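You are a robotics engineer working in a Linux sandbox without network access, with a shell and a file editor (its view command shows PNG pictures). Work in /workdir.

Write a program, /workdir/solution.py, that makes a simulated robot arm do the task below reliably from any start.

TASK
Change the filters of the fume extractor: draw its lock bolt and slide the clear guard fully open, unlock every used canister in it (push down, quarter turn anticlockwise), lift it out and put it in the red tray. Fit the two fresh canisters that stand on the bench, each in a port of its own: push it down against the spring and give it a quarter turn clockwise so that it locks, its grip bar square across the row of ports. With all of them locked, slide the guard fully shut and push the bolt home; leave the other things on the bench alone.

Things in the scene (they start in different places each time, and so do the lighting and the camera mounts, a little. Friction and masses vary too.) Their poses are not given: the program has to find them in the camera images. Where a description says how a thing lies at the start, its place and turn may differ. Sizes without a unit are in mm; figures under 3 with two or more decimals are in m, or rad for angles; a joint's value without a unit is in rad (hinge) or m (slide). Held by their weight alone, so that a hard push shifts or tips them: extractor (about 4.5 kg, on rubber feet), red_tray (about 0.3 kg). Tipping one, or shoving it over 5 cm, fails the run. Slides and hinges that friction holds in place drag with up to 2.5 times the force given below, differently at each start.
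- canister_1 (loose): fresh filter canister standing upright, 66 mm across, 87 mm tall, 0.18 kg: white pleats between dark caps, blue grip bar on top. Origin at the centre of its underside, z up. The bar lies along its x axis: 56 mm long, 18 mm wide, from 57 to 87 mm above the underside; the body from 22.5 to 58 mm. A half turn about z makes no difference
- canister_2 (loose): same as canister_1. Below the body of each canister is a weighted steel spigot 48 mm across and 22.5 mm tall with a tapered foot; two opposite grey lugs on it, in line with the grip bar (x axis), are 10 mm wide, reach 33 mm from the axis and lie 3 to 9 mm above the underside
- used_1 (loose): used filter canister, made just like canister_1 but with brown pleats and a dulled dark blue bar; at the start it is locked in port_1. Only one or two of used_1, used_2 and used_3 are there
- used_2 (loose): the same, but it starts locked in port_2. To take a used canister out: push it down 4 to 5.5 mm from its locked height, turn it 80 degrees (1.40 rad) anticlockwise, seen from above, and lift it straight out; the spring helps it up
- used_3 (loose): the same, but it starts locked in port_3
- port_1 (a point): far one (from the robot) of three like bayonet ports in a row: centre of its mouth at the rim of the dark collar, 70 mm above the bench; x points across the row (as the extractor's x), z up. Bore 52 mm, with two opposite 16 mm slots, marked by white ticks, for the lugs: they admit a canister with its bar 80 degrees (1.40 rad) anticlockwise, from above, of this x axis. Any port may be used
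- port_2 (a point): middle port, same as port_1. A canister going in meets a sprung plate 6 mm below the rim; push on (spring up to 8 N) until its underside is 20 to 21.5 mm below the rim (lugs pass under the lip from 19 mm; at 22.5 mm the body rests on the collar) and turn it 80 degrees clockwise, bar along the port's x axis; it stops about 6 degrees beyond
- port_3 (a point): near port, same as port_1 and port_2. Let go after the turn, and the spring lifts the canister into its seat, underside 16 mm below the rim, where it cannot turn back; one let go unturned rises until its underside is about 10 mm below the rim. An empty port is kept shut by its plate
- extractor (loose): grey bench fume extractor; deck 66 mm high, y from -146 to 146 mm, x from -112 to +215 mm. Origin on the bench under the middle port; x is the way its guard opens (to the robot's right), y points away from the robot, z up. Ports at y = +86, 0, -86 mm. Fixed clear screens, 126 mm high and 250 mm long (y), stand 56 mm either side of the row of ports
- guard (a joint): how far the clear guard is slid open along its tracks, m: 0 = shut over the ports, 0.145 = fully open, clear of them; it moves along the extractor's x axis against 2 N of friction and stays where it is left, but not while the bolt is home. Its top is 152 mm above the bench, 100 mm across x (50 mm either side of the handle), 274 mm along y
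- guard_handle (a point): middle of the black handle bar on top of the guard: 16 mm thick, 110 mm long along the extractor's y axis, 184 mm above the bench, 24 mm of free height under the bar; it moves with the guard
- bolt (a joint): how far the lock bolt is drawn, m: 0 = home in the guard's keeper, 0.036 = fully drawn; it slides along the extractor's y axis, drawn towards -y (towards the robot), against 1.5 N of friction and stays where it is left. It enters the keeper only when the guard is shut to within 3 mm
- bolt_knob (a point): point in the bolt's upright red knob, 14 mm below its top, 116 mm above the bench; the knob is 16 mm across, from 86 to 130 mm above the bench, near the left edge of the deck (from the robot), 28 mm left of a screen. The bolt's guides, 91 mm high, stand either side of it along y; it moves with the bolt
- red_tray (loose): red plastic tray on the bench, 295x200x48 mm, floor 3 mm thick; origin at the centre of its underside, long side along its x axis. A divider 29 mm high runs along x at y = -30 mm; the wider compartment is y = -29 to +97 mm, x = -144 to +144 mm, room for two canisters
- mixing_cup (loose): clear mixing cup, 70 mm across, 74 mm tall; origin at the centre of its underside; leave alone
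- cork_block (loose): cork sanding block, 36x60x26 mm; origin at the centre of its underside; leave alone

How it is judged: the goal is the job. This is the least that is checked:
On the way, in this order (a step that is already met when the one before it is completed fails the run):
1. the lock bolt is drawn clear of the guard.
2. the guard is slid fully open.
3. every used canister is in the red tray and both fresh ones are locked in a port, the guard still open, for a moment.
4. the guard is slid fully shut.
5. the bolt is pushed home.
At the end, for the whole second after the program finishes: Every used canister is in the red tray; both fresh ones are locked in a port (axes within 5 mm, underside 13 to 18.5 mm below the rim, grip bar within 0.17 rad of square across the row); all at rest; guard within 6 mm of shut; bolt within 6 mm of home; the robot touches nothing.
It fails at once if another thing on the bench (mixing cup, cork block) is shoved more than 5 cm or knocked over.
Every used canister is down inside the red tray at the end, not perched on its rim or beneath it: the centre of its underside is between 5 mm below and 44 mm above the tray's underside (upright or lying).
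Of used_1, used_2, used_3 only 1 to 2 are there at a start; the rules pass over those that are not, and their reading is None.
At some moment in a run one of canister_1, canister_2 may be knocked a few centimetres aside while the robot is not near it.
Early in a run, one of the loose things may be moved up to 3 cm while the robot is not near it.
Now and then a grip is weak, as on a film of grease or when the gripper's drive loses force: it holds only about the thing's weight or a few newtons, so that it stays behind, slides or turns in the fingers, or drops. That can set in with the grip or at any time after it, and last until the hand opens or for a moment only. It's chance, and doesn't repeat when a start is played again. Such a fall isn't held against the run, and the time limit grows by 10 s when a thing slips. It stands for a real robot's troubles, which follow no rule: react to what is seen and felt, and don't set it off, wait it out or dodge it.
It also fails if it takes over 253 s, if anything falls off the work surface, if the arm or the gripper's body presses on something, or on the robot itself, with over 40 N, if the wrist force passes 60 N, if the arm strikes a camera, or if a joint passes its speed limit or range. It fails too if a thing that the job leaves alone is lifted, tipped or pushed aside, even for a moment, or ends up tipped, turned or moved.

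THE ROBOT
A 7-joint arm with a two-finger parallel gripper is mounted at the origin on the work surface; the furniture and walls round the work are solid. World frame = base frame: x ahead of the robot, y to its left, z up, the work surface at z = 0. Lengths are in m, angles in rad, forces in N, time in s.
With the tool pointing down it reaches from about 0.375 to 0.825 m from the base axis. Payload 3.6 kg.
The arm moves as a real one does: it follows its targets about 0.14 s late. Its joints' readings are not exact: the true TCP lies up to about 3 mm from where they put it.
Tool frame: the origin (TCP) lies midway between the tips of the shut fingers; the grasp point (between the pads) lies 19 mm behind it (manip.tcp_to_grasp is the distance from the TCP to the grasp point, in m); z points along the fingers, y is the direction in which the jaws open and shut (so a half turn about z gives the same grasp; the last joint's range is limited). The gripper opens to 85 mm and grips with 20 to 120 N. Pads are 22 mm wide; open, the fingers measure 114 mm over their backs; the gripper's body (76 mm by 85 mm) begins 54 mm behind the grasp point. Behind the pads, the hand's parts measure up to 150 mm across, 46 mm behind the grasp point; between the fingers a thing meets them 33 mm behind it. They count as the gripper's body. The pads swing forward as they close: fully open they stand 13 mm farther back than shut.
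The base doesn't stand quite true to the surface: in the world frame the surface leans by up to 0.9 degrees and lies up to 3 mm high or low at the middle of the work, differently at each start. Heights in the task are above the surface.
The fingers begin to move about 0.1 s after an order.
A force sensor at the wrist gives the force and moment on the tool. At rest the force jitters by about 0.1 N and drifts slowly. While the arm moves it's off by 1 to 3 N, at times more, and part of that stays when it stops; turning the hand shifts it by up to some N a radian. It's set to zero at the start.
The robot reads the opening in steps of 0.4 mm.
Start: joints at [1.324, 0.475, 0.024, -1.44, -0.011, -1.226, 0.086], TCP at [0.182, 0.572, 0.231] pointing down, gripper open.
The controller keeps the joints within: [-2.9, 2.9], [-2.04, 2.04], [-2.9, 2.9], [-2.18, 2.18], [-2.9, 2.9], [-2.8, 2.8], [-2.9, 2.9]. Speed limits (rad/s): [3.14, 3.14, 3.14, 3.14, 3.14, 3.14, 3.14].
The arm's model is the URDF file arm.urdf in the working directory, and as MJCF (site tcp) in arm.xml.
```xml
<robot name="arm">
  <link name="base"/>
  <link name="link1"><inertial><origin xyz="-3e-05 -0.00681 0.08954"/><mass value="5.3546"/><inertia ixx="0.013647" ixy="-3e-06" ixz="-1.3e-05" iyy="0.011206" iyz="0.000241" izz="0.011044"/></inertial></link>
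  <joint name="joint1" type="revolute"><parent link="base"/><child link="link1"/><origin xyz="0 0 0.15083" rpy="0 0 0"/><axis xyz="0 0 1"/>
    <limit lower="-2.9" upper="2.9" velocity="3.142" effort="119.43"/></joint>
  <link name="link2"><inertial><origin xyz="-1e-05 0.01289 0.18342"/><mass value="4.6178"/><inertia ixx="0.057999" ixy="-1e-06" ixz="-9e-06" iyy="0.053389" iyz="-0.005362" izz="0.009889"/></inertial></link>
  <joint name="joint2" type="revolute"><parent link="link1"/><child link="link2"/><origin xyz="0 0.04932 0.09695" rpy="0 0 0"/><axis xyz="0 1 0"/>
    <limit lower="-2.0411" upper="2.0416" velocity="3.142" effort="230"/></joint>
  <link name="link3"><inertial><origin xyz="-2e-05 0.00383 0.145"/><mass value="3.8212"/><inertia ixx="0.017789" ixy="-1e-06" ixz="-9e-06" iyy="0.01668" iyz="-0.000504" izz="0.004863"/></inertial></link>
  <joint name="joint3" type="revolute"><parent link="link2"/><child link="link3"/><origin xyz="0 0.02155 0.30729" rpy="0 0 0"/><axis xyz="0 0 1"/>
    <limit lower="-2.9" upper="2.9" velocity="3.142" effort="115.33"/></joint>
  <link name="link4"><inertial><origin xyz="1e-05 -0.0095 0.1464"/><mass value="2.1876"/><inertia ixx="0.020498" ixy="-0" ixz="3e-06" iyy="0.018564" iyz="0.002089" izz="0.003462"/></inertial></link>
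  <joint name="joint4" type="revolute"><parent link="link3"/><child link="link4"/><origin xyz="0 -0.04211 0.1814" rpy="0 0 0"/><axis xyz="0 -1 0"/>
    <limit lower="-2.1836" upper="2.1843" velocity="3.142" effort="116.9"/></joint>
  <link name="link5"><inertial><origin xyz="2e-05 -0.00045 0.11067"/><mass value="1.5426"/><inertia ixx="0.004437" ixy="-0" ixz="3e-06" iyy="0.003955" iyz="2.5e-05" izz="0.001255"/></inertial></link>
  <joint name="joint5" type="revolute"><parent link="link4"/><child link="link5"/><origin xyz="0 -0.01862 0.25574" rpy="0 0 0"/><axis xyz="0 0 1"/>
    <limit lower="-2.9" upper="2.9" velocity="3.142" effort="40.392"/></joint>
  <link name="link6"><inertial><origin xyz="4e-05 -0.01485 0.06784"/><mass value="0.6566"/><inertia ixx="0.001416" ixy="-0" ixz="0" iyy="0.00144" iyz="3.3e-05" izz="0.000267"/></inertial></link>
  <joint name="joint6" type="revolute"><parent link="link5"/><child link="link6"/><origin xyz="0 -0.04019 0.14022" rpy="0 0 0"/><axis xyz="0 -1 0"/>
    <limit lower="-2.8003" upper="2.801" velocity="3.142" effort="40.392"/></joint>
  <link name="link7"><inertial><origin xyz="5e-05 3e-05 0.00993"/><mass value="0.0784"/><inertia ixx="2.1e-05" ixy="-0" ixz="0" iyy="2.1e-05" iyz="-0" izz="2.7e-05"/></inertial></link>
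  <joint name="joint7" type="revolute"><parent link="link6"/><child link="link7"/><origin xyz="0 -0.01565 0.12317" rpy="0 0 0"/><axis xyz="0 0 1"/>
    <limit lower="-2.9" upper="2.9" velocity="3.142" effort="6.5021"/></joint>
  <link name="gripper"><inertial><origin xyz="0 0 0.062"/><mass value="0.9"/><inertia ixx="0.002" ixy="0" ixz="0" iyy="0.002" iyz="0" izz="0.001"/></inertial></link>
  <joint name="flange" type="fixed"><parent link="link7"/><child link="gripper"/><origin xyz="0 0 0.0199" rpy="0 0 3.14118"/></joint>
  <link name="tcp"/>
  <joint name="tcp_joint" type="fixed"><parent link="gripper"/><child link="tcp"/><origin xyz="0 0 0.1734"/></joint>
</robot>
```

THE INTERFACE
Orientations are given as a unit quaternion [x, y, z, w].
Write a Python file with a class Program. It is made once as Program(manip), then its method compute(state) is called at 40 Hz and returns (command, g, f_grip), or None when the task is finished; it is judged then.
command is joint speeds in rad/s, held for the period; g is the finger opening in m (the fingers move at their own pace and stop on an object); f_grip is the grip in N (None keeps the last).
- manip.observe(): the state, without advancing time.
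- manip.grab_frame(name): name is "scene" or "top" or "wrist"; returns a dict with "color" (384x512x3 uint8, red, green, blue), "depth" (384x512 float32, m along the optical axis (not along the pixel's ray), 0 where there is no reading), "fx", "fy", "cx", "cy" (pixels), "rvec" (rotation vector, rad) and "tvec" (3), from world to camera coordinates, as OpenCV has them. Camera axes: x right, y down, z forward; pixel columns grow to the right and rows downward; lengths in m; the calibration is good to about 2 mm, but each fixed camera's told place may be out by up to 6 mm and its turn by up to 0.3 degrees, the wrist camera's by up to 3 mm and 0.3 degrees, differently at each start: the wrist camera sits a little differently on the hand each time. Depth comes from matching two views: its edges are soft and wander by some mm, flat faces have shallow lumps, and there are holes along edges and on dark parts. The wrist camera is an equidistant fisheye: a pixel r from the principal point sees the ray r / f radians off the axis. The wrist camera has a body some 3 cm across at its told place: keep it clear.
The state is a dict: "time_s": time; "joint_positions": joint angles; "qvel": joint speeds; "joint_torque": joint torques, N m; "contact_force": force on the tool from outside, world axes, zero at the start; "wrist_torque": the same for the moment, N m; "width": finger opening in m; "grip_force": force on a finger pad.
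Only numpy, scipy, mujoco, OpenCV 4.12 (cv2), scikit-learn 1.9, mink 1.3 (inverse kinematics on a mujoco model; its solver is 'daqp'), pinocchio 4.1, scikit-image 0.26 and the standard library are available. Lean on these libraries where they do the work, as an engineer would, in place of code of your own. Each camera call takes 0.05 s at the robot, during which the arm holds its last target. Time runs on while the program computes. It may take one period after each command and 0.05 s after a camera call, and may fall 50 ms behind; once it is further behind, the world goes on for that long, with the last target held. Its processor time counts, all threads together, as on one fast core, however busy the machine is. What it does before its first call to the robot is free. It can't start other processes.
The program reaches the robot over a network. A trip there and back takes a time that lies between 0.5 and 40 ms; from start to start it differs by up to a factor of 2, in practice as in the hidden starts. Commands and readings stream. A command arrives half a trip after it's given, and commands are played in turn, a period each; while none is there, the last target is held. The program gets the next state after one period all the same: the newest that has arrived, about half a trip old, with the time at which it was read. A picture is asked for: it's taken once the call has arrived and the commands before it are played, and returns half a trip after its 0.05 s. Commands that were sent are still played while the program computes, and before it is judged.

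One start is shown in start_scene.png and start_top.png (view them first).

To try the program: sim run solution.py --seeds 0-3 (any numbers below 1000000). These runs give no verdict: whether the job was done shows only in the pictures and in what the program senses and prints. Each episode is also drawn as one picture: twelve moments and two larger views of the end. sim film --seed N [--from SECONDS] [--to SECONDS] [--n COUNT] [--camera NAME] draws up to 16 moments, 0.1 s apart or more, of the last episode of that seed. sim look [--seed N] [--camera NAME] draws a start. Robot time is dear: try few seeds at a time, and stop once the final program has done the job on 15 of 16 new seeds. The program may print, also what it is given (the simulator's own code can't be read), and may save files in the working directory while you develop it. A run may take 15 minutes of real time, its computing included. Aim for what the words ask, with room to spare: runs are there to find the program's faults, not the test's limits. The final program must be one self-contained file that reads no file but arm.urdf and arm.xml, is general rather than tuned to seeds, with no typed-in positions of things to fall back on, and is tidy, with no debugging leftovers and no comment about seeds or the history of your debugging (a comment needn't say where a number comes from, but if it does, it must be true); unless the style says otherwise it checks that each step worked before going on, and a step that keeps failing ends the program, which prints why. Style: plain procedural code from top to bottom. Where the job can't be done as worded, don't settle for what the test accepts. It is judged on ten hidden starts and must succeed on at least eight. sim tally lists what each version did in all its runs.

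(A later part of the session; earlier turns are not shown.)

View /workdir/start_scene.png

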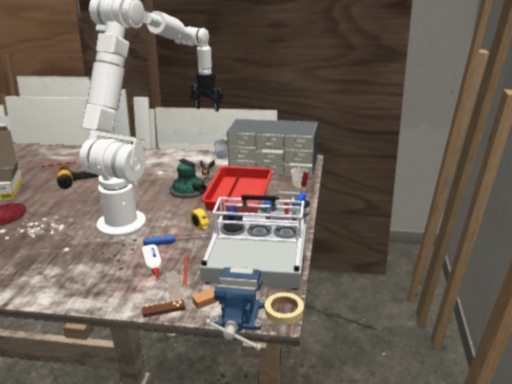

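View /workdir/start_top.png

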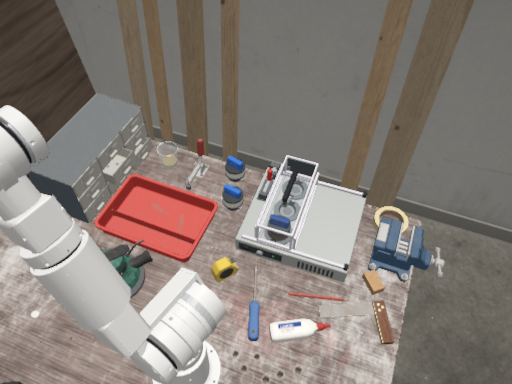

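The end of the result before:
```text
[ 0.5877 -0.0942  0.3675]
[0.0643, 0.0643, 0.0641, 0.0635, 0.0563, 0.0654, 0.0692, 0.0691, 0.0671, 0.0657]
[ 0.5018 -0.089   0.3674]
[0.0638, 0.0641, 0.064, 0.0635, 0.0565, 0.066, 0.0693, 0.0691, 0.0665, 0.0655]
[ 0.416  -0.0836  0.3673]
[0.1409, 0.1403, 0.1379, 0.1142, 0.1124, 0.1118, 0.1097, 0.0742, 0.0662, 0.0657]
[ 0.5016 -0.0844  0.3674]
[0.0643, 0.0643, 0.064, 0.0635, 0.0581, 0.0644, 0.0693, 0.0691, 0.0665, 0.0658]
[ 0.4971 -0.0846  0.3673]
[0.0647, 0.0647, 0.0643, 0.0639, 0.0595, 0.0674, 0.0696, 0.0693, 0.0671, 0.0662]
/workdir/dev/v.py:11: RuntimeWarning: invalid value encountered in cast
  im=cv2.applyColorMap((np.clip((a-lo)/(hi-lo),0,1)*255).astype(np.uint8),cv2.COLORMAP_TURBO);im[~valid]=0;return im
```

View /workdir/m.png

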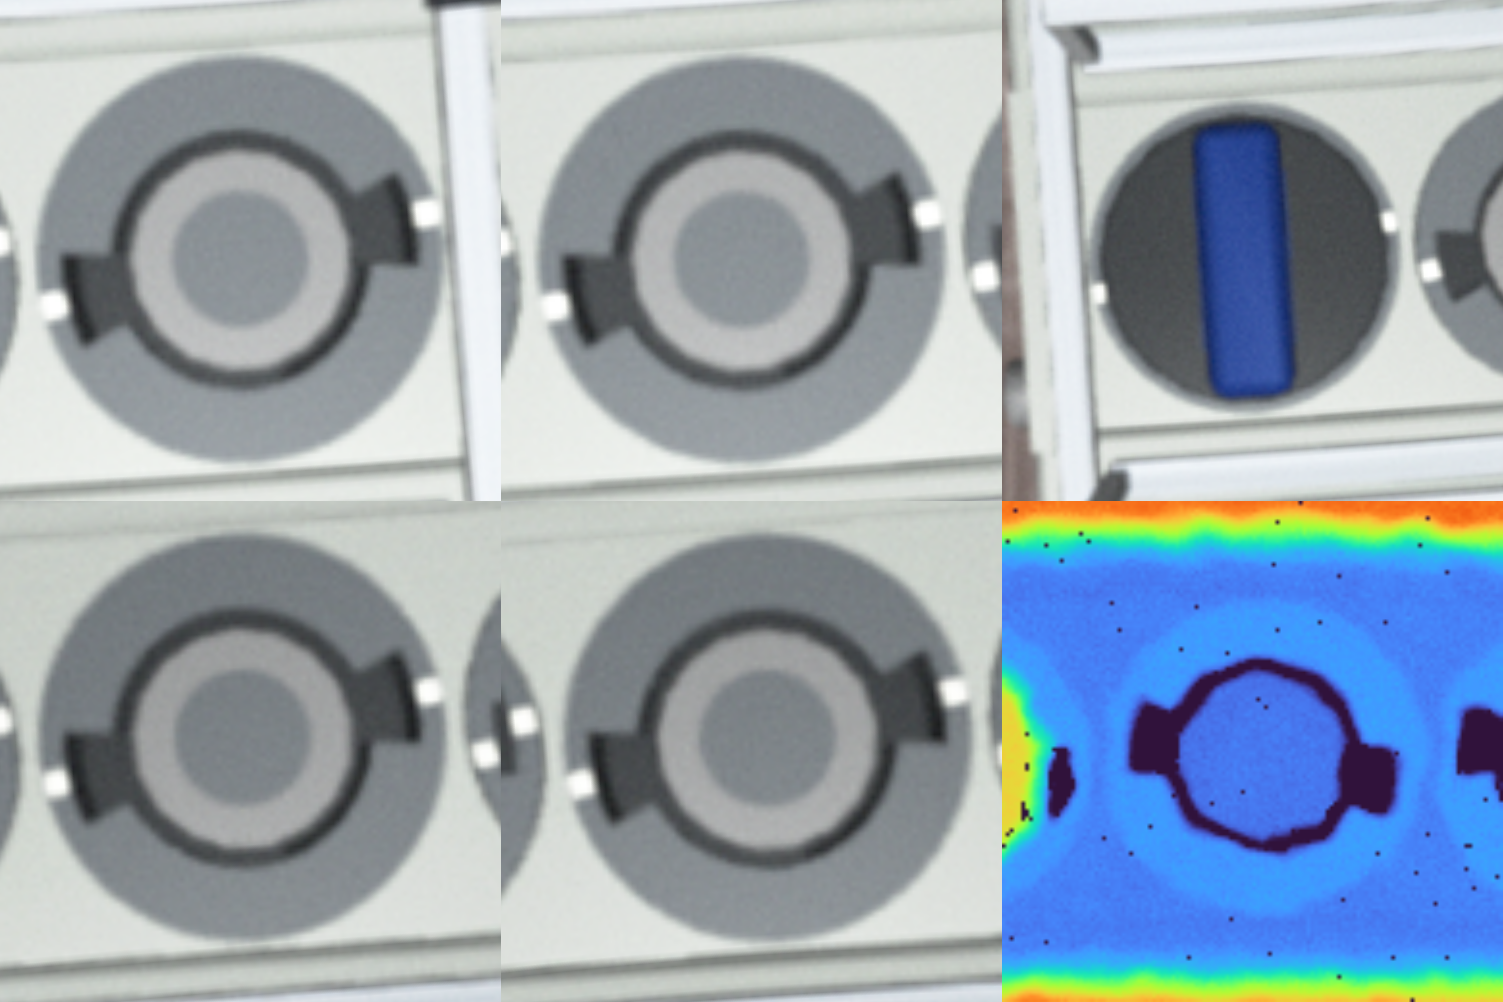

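```bash
cd /workdir; cat > dev/b_see.py <<'E'


def find_collar(view, near):
    """Centre of an empty port, from the edge between its dark collar and the pale deck."""
    step, half = 0.0005, 0.055
    for _ in range(2):
        colour, _ = plan_view(view, at_height(near, RIM), half, step)
        angles = np.linspace(0, 2 * np.pi, 90, endpoint=False)
        radii = np.arange(0.034, 0.048, step / 2)
        spokes = np.c_[np.cos(angles), np.sin(angles)]
        where = (spokes[:, None] * radii[:, None] + half) / step
        profiles = ndimage.map_coordinates(colour.mean(-1), [where[..., 1], where[..., 0]], order=1)
        edges = radii[ndimage.gaussian_filter1d(profiles, 2, axis=1, order=1).argmax(axis=1)]
        rows = np.c_[spokes, np.ones(len(angles))]
        fit = least_squares(lambda k: rows @ k - edges, [0, 0, np.median(edges)], loss="cauchy",
                            f_scale=0.0003, x_scale=0.001)
        near = at_height(near[:2] + fit.x[:2], RIM)
    if np.mean(abs(fit.fun) < 0.0007) < 0.6:
        raise Failure("the port's collar is not to be seen")
    return near


def blue_patches(view):
    """Points of every blue patch whose size may be a canister's grip bar."""
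    blue = (blueness(view.colour) > 0.42) & (view.height > 0.004) & (view.height < 0.21)
    found = [view.points[patch] for patch in patches(ndimage.binary_closing(blue), 60)]
    return [points[~np.isnan(points[:, 2])] for points in found]


def find_bar(view, near):
    """The level top of the grip bar nearest to a point seen from above, or None."""
    found = [p for p in blue_patches(view) if gap(np.median(p, axis=0), near) < 0.04]
    if not found:
        return None
    points = min(found, key=lambda p: gap(np.median(p, axis=0), near))
    top = points[points[:, 2] > np.percentile(points[:, 2], 85) - 0.004]
    height = np.percentile(top[:, 2], 65)
    colour, places = plan_view(view, at_height(top.mean(axis=0), height), 0.04)
    excess = colour[..., 2] - colour[..., 0]
    bar = patches(excess > 0.5 * excess[len(excess) // 2, len(excess) // 2], 1)[0]
    spread, axes = np.linalg.eigh(np.cov(places[bar][:, :2].T))
    return SimpleNamespace(top=places[bar].mean(axis=0), yaw=np.arctan2(axes[1, 1], axes[0, 1]),
                           size=np.sqrt(12 * spread), plane=fit_plane(top), topsize=bounding_box(top)[1],
                           colour=np.median(colour[bar], axis=0))


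def find_tray(view):
    """Centre of the tray and its yaw, with its y axis towards the wider compartment."""
    red = (redness(view.colour) > 0.3) & (view.height < 0.06)
    for patch in patches(ndimage.binary_closing(red, iterations=2), 1500):
        points = view.points[patch & red]
        centre, size, yaw = bounding_box(points[points[:, 2] > 0.025])
        across = (points - centre) @ heading(yaw + np.pi / 2)
        inside = abs((points - centre) @ heading(yaw)) < 0.12
        left, right = (np.mean(points[inside & (abs(across - y) < 0.008), 2]) for y in (0.03, -0.03))
        return SimpleNamespace(centre=centre, yaw=yaw + np.pi * (left > right), size=size, lr=(left, right))
    raise Failure("the tray is not to be seen")
E
sed -i 's/^from scipy.spatial/from scipy.optimize import least_squares\n&/' dev/a_base.py
python - <<'E'
exec(open('dev/off.py').read())
import time
m=load('dev/a_base.py','dev/b_see.py');V,L=last()
for v in V[-6:-1]:
    w=view(m,v);t=time.time()
    b=m.find_bar(w,w.eye)
    print(b or m.find_collar(w,w.eye),time.time()-t)
for v in V[:7]:
    w=view(m,v)
    print(v['cam'],[(np.median(p,axis=0),len(p)) for p in m.blue_patches(w)])
    try: print(m.find_tray(w))
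    except Exception as e: print(e)
fr,_=pickle.load(open('data/p1.pkl','rb'))
for k in ('a_wrist','b_wrist','c_top'):
    w=view(m,dict(frame=fr[k],tilt=np.eye(3),origin=np.zeros(3),rotation=np.eye(3),position=0,eye_error=np.zeros(3),state=0,cam=k[2:]))
    print(m.find_tray(w))
    for p in m.blue_patches(w): print(np.median(p,axis=0),len(p), m.find_bar(w,np.median(p,axis=0)) if k!='c_top' else '')
E
```

```text
[ 0.5856 -0.0925  0.07  ] 0.025170087814331055
[ 0.4999 -0.0871  0.07  ] 0.023911714553833008
namespace(top=array([ 0.4143, -0.0815,  0.1407]), yaw=np.float64(1.504638785486394), size=array([0.017 , 0.0529]), plane=array([ 0.0103, -0.008 ,  0.1355]), topsize=array([0.0166, 0.0536]), colour=array([ 44.459 ,  72.3633, 149.9766], dtype=float32)) 0.019017696380615234
[ 0.5    -0.0872  0.07  ] 0.022083759307861328
[ 0.5003 -0.0873  0.07  ] 0.020816564559936523
wrist [(array([0.2213, 0.6335, 0.0309]), 1436), (array([0.5286, 0.0843, 0.0747]), 353)]
namespace(centre=array([0.4604, 0.2153, 0.    ]), yaw=np.float64(1.9189432867491443), size=array([0.1271, 0.3199]), lr=(np.float64(0.012102110442120659), np.float64(0.0319577938319722)))
top [(array([ 0.4067, -0.0873,  0.1492]), 145), (array([0.5369, 0.0843, 0.0755]), 97)]
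namespace(centre=array([0.382 , 0.2581, 0.    ]), yaw=np.float64(4.665767549183708), size=array([0.2387, 0.3295]), lr=(np.float64(0.013236808834568252), np.float64(0.001630283122675053)))
wrist [(array([ 0.4232, -0.0851,  0.1508]), 1216), (array([ 0.5018, -0.3538,  0.0815]), 796), (array([ 0.1922, -0.1047,  0.0224]), 731)]
the tray is not to be seen
wrist [(array([0.5349, 0.0803, 0.0862]), 1148), (array([ 0.4291, -0.0741,  0.1506]), 1130), (array([ 0.1933, -0.1025,  0.0221]), 578)]
namespace(centre=array([0.3429, 0.1178, 0.    ]), yaw=np.float64(5.970148963694239), size=array([0.0882, 0.2537]), lr=(np.float64(0.041643912388371083), np.float64(0.0105885407555813)))
wrist [(array([0.5359, 0.0809, 0.0859]), 1158), (array([ 0.4312, -0.0725,  0.1508]), 936), (array([ 0.1934, -0.1016,  0.023 ]), 444)]
namespace(centre=array([0.3411, 0.1205, 0.    ]), yaw=np.float64(5.96008461161872), size=array([0.0945, 0.2578]), lr=(np.float64(0.039684571727151945), np.float64(0.010655422609993621)))
wrist [(array([ 0.4182, -0.0817,  0.1507]), 1228), (array([0.5307, 0.0835, 0.0853]), 819), (array([ 0.1858, -0.1005,  0.0237]), 767), (array([0.6322, 0.116 , 0.0834]), 691)]
namespace(centre=array([0.3506, 0.165 , 0.    ]), yaw=np.float64(3.0559366045012477), size=array([0.1461, 0.2411]), lr=(np.float64(0.014209792557793192), np.float64(0.017438727067502286)))
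wrist [(array([0.5319, 0.0852, 0.086 ]), 1168), (array([0.6331, 0.1178, 0.0868]), 979), (array([ 0.4263, -0.0681,  0.151 ]), 944), (array([ 0.2079, -0.0908,  0.0246]), 207)]
namespace(centre=array([0.3527, 0.2581, 0.    ]), yaw=np.float64(4.678797863765248), size=array([0.2523, 0.3292]), lr=(np.float64(0.020457198815359227), np.float64(0.005282094841547877)))
namespace(centre=array([0.3754, 0.2661, 0.    ]), yaw=np.float64(4.7057656987536625), size=array([0.2379, 0.3368]), lr=(np.float64(0.0172106337551936), np.float64(0.0055748742342677455)))
[0.5481 0.1814 0.0862] 694 namespace(top=array([0.5482, 0.1812, 0.0872]), yaw=np.float64(-3.0893134739273327), size=array([0.0208, 0.0513]), plane=array([-0.0147, -0.0759,  0.1085]), topsize=array([0.0177, 0.0518]), colour=array([ 90.6543, 148.9014, 246.0312], dtype=float32))
[0.6198 0.1062 0.0835] 599 namespace(top=array([0.6231, 0.105 , 0.0859]), yaw=np.float64(2.7060975088272694), size=array([0.0211, 0.0517]), plane=array([-0.0424, -0.0859,  0.1208]), topsize=array([0.017 , 0.0508]), colour=array([ 73.3711, 136.1206, 239.3936], dtype=float32))
[ 0.4234 -0.0728  0.1537] 147 namespace(top=array([ 0.4253, -0.0695,  0.154 ]), yaw=np.float64(1.5776721038824753), size=array([0.0188, 0.0498]), plane=array([-0.0079,  0.0293,  0.1592]), topsize=array([0.0123, 0.048 ]), colour=array([ 85.6055, 108.1875, 163.7969], dtype=float32))
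[ 0.5866 -0.0445  0.1514] 69 namespace(top=array([ 0.5842, -0.0451,  0.1516]), yaw=np.float64(1.1078706457718412), size=array([0.0175, 0.0233]), plane=array([-0.1318,  0.0396,  0.2304]), topsize=array([0.0131, 0.0182]), colour=array([ 76.8203,  98.6328, 148.4863], dtype=float32))
namespace(centre=array([0.3997, 0.2736, 0.    ]), yaw=np.float64(4.707790766446559), size=array([0.1924, 0.3362]), lr=(np.float64(0.007231055970196822), np.float64(0.006505183063536454)))
[0.6259 0.103  0.0858] 1152 namespace(top=array([0.626 , 0.1029, 0.0866]), yaw=np.float64(2.734526110307612), size=array([0.0188, 0.0529]), plane=array([-0.0338, -0.0273,  0.1102]), topsize=array([0.0172, 0.0537]), colour=array([ 83.7158, 151.3296, 248.1729], dtype=float32))
[0.5543 0.1776 0.0869] 1124 namespace(top=array([0.5527, 0.1775, 0.0879]), yaw=np.float64(-3.1224406022660394), size=array([0.0199, 0.0546]), plane=array([-0.0172,  0.0501,  0.0881]), topsize=array([0.0181, 0.0535]), colour=array([ 69.3691, 141.8438, 246.9375], dtype=float32))
[ 0.5959 -0.0609  0.1518] 369 namespace(top=array([ 0.5974, -0.0606,  0.1521]), yaw=np.float64(1.5901419759404467), size=array([0.0187, 0.0493]), plane=array([-0.0327,  0.0076,  0.1718]), topsize=array([0.0127, 0.0462]), colour=array([ 88.9316, 112.0156, 167.4619], dtype=float32))
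[ 0.4351 -0.0723  0.1542] 315 namespace(top=array([ 0.4362, -0.0728,  0.1544]), yaw=np.float64(1.5957709793242014), size=array([0.0194, 0.0498]), plane=array([-0.0017, -0.0031,  0.1547]), topsize=array([0.0302, 0.1018]), colour=array([ 72.9336,  97.6875, 158.0752], dtype=float32))
namespace(centre=array([0.4112, 0.1718, 0.    ]), yaw=np.float64(0.44413277841045173), size=array([0.1457, 0.2739]), lr=(np.float64(0.009534121709002953), np.float64(0.017105742172920713)))
[ 0.4044 -0.0884  0.1511] 148 
[0.5408 0.1829 0.0668] 109 
[0.6088 0.1057 0.0671] 86
```

```bash
cd /workdir; python - <<'E'
s=open('dev/a_base.py').read()
s=s[:s.index('def slide(')]
s+='''def slide(grip_point, yaw, direction, distance):
    """Push a knob or handle along direction against its stop.

    The jaws close round it with some play: clamped on a guided part, the stiff arm would load it
    across its track.
    """
    robot.opening = JAWS_AJAR
    yield from travel(grip_point, yaw)
    yield from move(grip_point + 0.04 * UP)
    yield from settle()
    if (yield from move(grip_point, speed=0.08, stop=lambda: np.linalg.norm(force()) > 12)):
        yield from set_jaws(0.016 + 2 * PLAY, 40)
        yield from move(grip_point + direction * max(distance + PLAY - 0.004, 0), speed=0.08,
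                        stop=lambda: np.linalg.norm(force()) > 14)
        yield from feel(direction, 0.015, 10, 0.007, STIFF)
        yield from move(robot.position - direction * (PLAY + 0.001))
        yield from set_jaws(JAWS_AJAR)
    yield from rise()
'''
s=s.replace('TRIES = 4','STIFF = np.zeros((3, 3))\nTRIES = 4').replace('soft=np.zeros((3, 3))','soft=STIFF').replace('JAWS_AJAR, JAWS_WIDE = 0.042, 0.085','JAWS_AJAR, JAWS_WIDE, PLAY = 0.042, 0.085, 0.004\nGRIP_DEPTH = 0.022')
open('dev/a_base.py','w').write(s)
s=open('dev/b_see.py').read()
s=s.replace('''        centre, size, yaw = bounding_box(points[points[:, 2] > 0.025])
''','''        rays = view.rays[patch & red]
        centre, size, yaw = bounding_box(view.eye + rays * (0.046 - view.eye[2]) / rays[:, 2:])
''')
open('dev/b_see.py','w').write(s)
E
cat > dev/j2.py <<'E'
def measure_bar(near,yaw):
    for _ in range(3):
        view=yield from look_down_on(near,yaw)
        bar=find_bar(view,near)
        if bar is None or gap(bar.top,view.eye)<.008: break
        near=bar.top
    report(f'bar {bar}')
    return bar
def take_hold(bar,yaw):
    p=bar.top-GRIP_DEPTH*UP
    robot.opening=JAWS_AJAR
    yield from travel(p,yaw)
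    yield from move(p+.032*UP)
    yield from settle()
    yield from move(p,speed=.07)
    yield from set_jaws(0,70,soft=LEVEL)
    report(f'held {robot.state["width"]} {force()}')
    look()
def press(reach,yaw):
    z0=tool_pose()[0][2]
    ok=yield from feel(-UP,reach,18,.005,LEVEL)
    zb=tool_pose()[0][2]
    report(f'press {ok} {z0-zb} {zb} {force()}')
    yield from move(at_height(robot.position,zb+.002),soft=LEVEL)
    yield from relax(.6,LEVEL)
    report(f'backed {tool_pose()[0][2]-zb} {force()}')
    yield from move(robot.position,pointing_down(yaw),turn_rate=1.0,soft=LEVEL,stop=lambda:abs(robot.state['wrist_torque'][2])>1.5)
    yield from relax(.4,LEVEL)
    look()
def job():
    guard,knob=yield from survey()
    ex,ey=heading(guard.yaw),heading(guard.yaw+np.pi/2);Y=guard.yaw
    knob=yield from measure_knob(knob,guard.yaw)
    report(f'knob {knob} {(knob-guard.centre)@ex} {(knob-guard.centre)@ey}')
    yield from slide(at_height(knob,.101),guard.yaw,-ey,BOLT_TRAVEL)
    knob=yield from measure_knob(knob-.036*ey,guard.yaw)
    report(f'knob {knob} {(knob-guard.centre)@ex} {(knob-guard.centre)@ey}')
    yield from slide(at_height(guard.centre,.167),guard.yaw+np.pi/2,ex,GUARD_TRAVEL)
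    robot.opening=JAWS_WIDE
    view=yield from look_down_on(guard.centre,Y)
    tray=find_tray(look('top'));report(tray)
    used=[y for y in PORT_Y if find_bar(view,guard.centre+y*ey)]
    view=yield from look_down_on(tray.centre,0,.26)
    tray=find_tray(view);report(tray)
    fresh=[np.median(p,axis=0) for p in blue_patches(view)];report(fresh)
    fresh=[p for p in fresh if .07<p[2]<.095]
    for y,x in zip(used,(-.02,.07)):
        bar=yield from measure_bar(guard.centre+y*ey,Y)
        yield from take_hold(bar,nearest_half_turn(bar.yaw,Y))
        yield from press(.015,Y+QUARTER_TURN)
        yield from move(robot.position+.028*UP,speed=.04,soft=LEVEL,stop=lambda:force()[2]<-15)
        yield from rise();look()
        spot=tray.centre+x*heading(tray.yaw)+.036*heading(tray.yaw+np.pi/2)
        yield from travel(spot,0)
        yield from move(at_height(spot,.078));yield from settle()
        yield from feel(-UP,.02,6,.012,STIFF);report(tool_pose()[0])
        yield from set_jaws(JAWS_AJAR);yield from rise()
    for f,y in zip(fresh,PORT_Y):
        view=yield from look_down_on(guard.centre+y*ey,Y+QUARTER_TURN)
        port=find_collar(view,view.eye);report(f'port {port} {guard.centre+y*ey}')
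        bar=yield from measure_bar(f,0)
        yield from take_hold(bar,nearest_half_turn(bar.yaw,0))
        yield from rise();look()
        yield from travel(port,Y+QUARTER_TURN)
        yield from move(port+.073*UP);yield from settle();look()
        yield from feel(-UP,.026,14,.012,LEVEL)
        yield from press(.015,Y)
        yield from set_jaws(JAWS_AJAR);yield from rise()
        bar=yield from measure_bar(port,Y)
E
cat dev/a_base.py dev/b_see.py dev/j2.py dev/z_prog.py dev/harness.py > dev/t.py; time sim run dev/t.py --seeds 3
```

```text
seed 3: ran (66.48 s)
  peaks (forces smoothed over 0.04 s; joint_speed as a share of its limit): {'wrist_N': 20.91, 'joint_speed': 0.66}
  printed:
    [   0.8 s] top [ 0.5108 -0.0874  0.    ] -1.5484553804994121 [0.1043 0.2781]
    [   9.2 s] [ 0.5096 -0.0863  0.    ] -1.557734226969628 [0.1079 0.2846] [0.0138 0.0055 0.1461] [ 0.5874 -0.0008  0.13  ]
    [  15.2 s] [ 0.5069 -0.0866  0.    ] -1.5532337073510163 [0.1078 0.2852] [0.0165 0.0095 0.1446] [ 0.5845 -0.0013  0.13  ]
    [  15.2 s] eye error [-0.0002 -0.0015  0.    ] plane (np.float64(0.015117012212120565), np.float64(0.007509618442802915), np.float64(0.14537202259610205))
    [  19.5 s] knob [ 0.5879 -0.0001  0.13  ] -0.08388836130383469 0.07986627814253378
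    [  28.0 s] knob [ 0.5517 -0.0006  0.13  ] -0.08365011633065669 0.043637864189851175
    [  40.6 s] namespace(centre=array([0.3908, 0.16  , 0.    ]), yaw=np.float64(0.4966119655871172), size=array([0.1286, 0.2719]), lr=(np.float64(0.0033396166563309394), np.float64(0.012924389029161834)))
    [  43.9 s] namespace(centre=array([0.3719, 0.2887, 0.    ]), yaw=np.float64(4.677793452560124), size=array([0.2239, 0.3183]), lr=(np.float64(0.009042669300539216), np.float64(0.0017814859683196792)))
    [  43.9 s] [array([ 0.1846, -0.0975,  0.0244])]
    [  46.3 s] bar namespace(top=array([ 0.5952, -0.0841,  0.1407]), yaw=np.float64(1.5857872917298401), size=array([0.0167, 0.0528]), plane=array([ 0.0279, -0.0002,  0.1237]), topsize=array([0.0168, 0.0537]), colour=array([ 74.5547, 102.3086, 176.9424], dtype=float32))
    [  50.5 s] held 0.016652 [-0.0964 -0.1321  2.8915]
    [  52.3 s] press True 0.006563323509226171 0.11229805760846756 [-3.6929  2.0157 18.9082]
    [  53.1 s] backed 1.0195136842139352e-05 [ 0.2602  1.3217 17.6369]
    [  63.6 s] [0.4087 0.3075 0.0661]
    data/r19432_52.pkl
seed 3 drawn, picture: /workdir/pics/film_4_3.png
1 run

real	0m50.094s
user	0m0.024s
sys	0m0.000s
```

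```bash
cd /workdir; python - <<'E'
import sys;sys.path.insert(0,'dev')
from v import *
V,L=last();pl(L,49,58);sheet(V[-9:]);pl(L,22,39,'m3.png')
E
```

View /workdir/m.png

View /workdir/m2.png

View /workdir/m3.png

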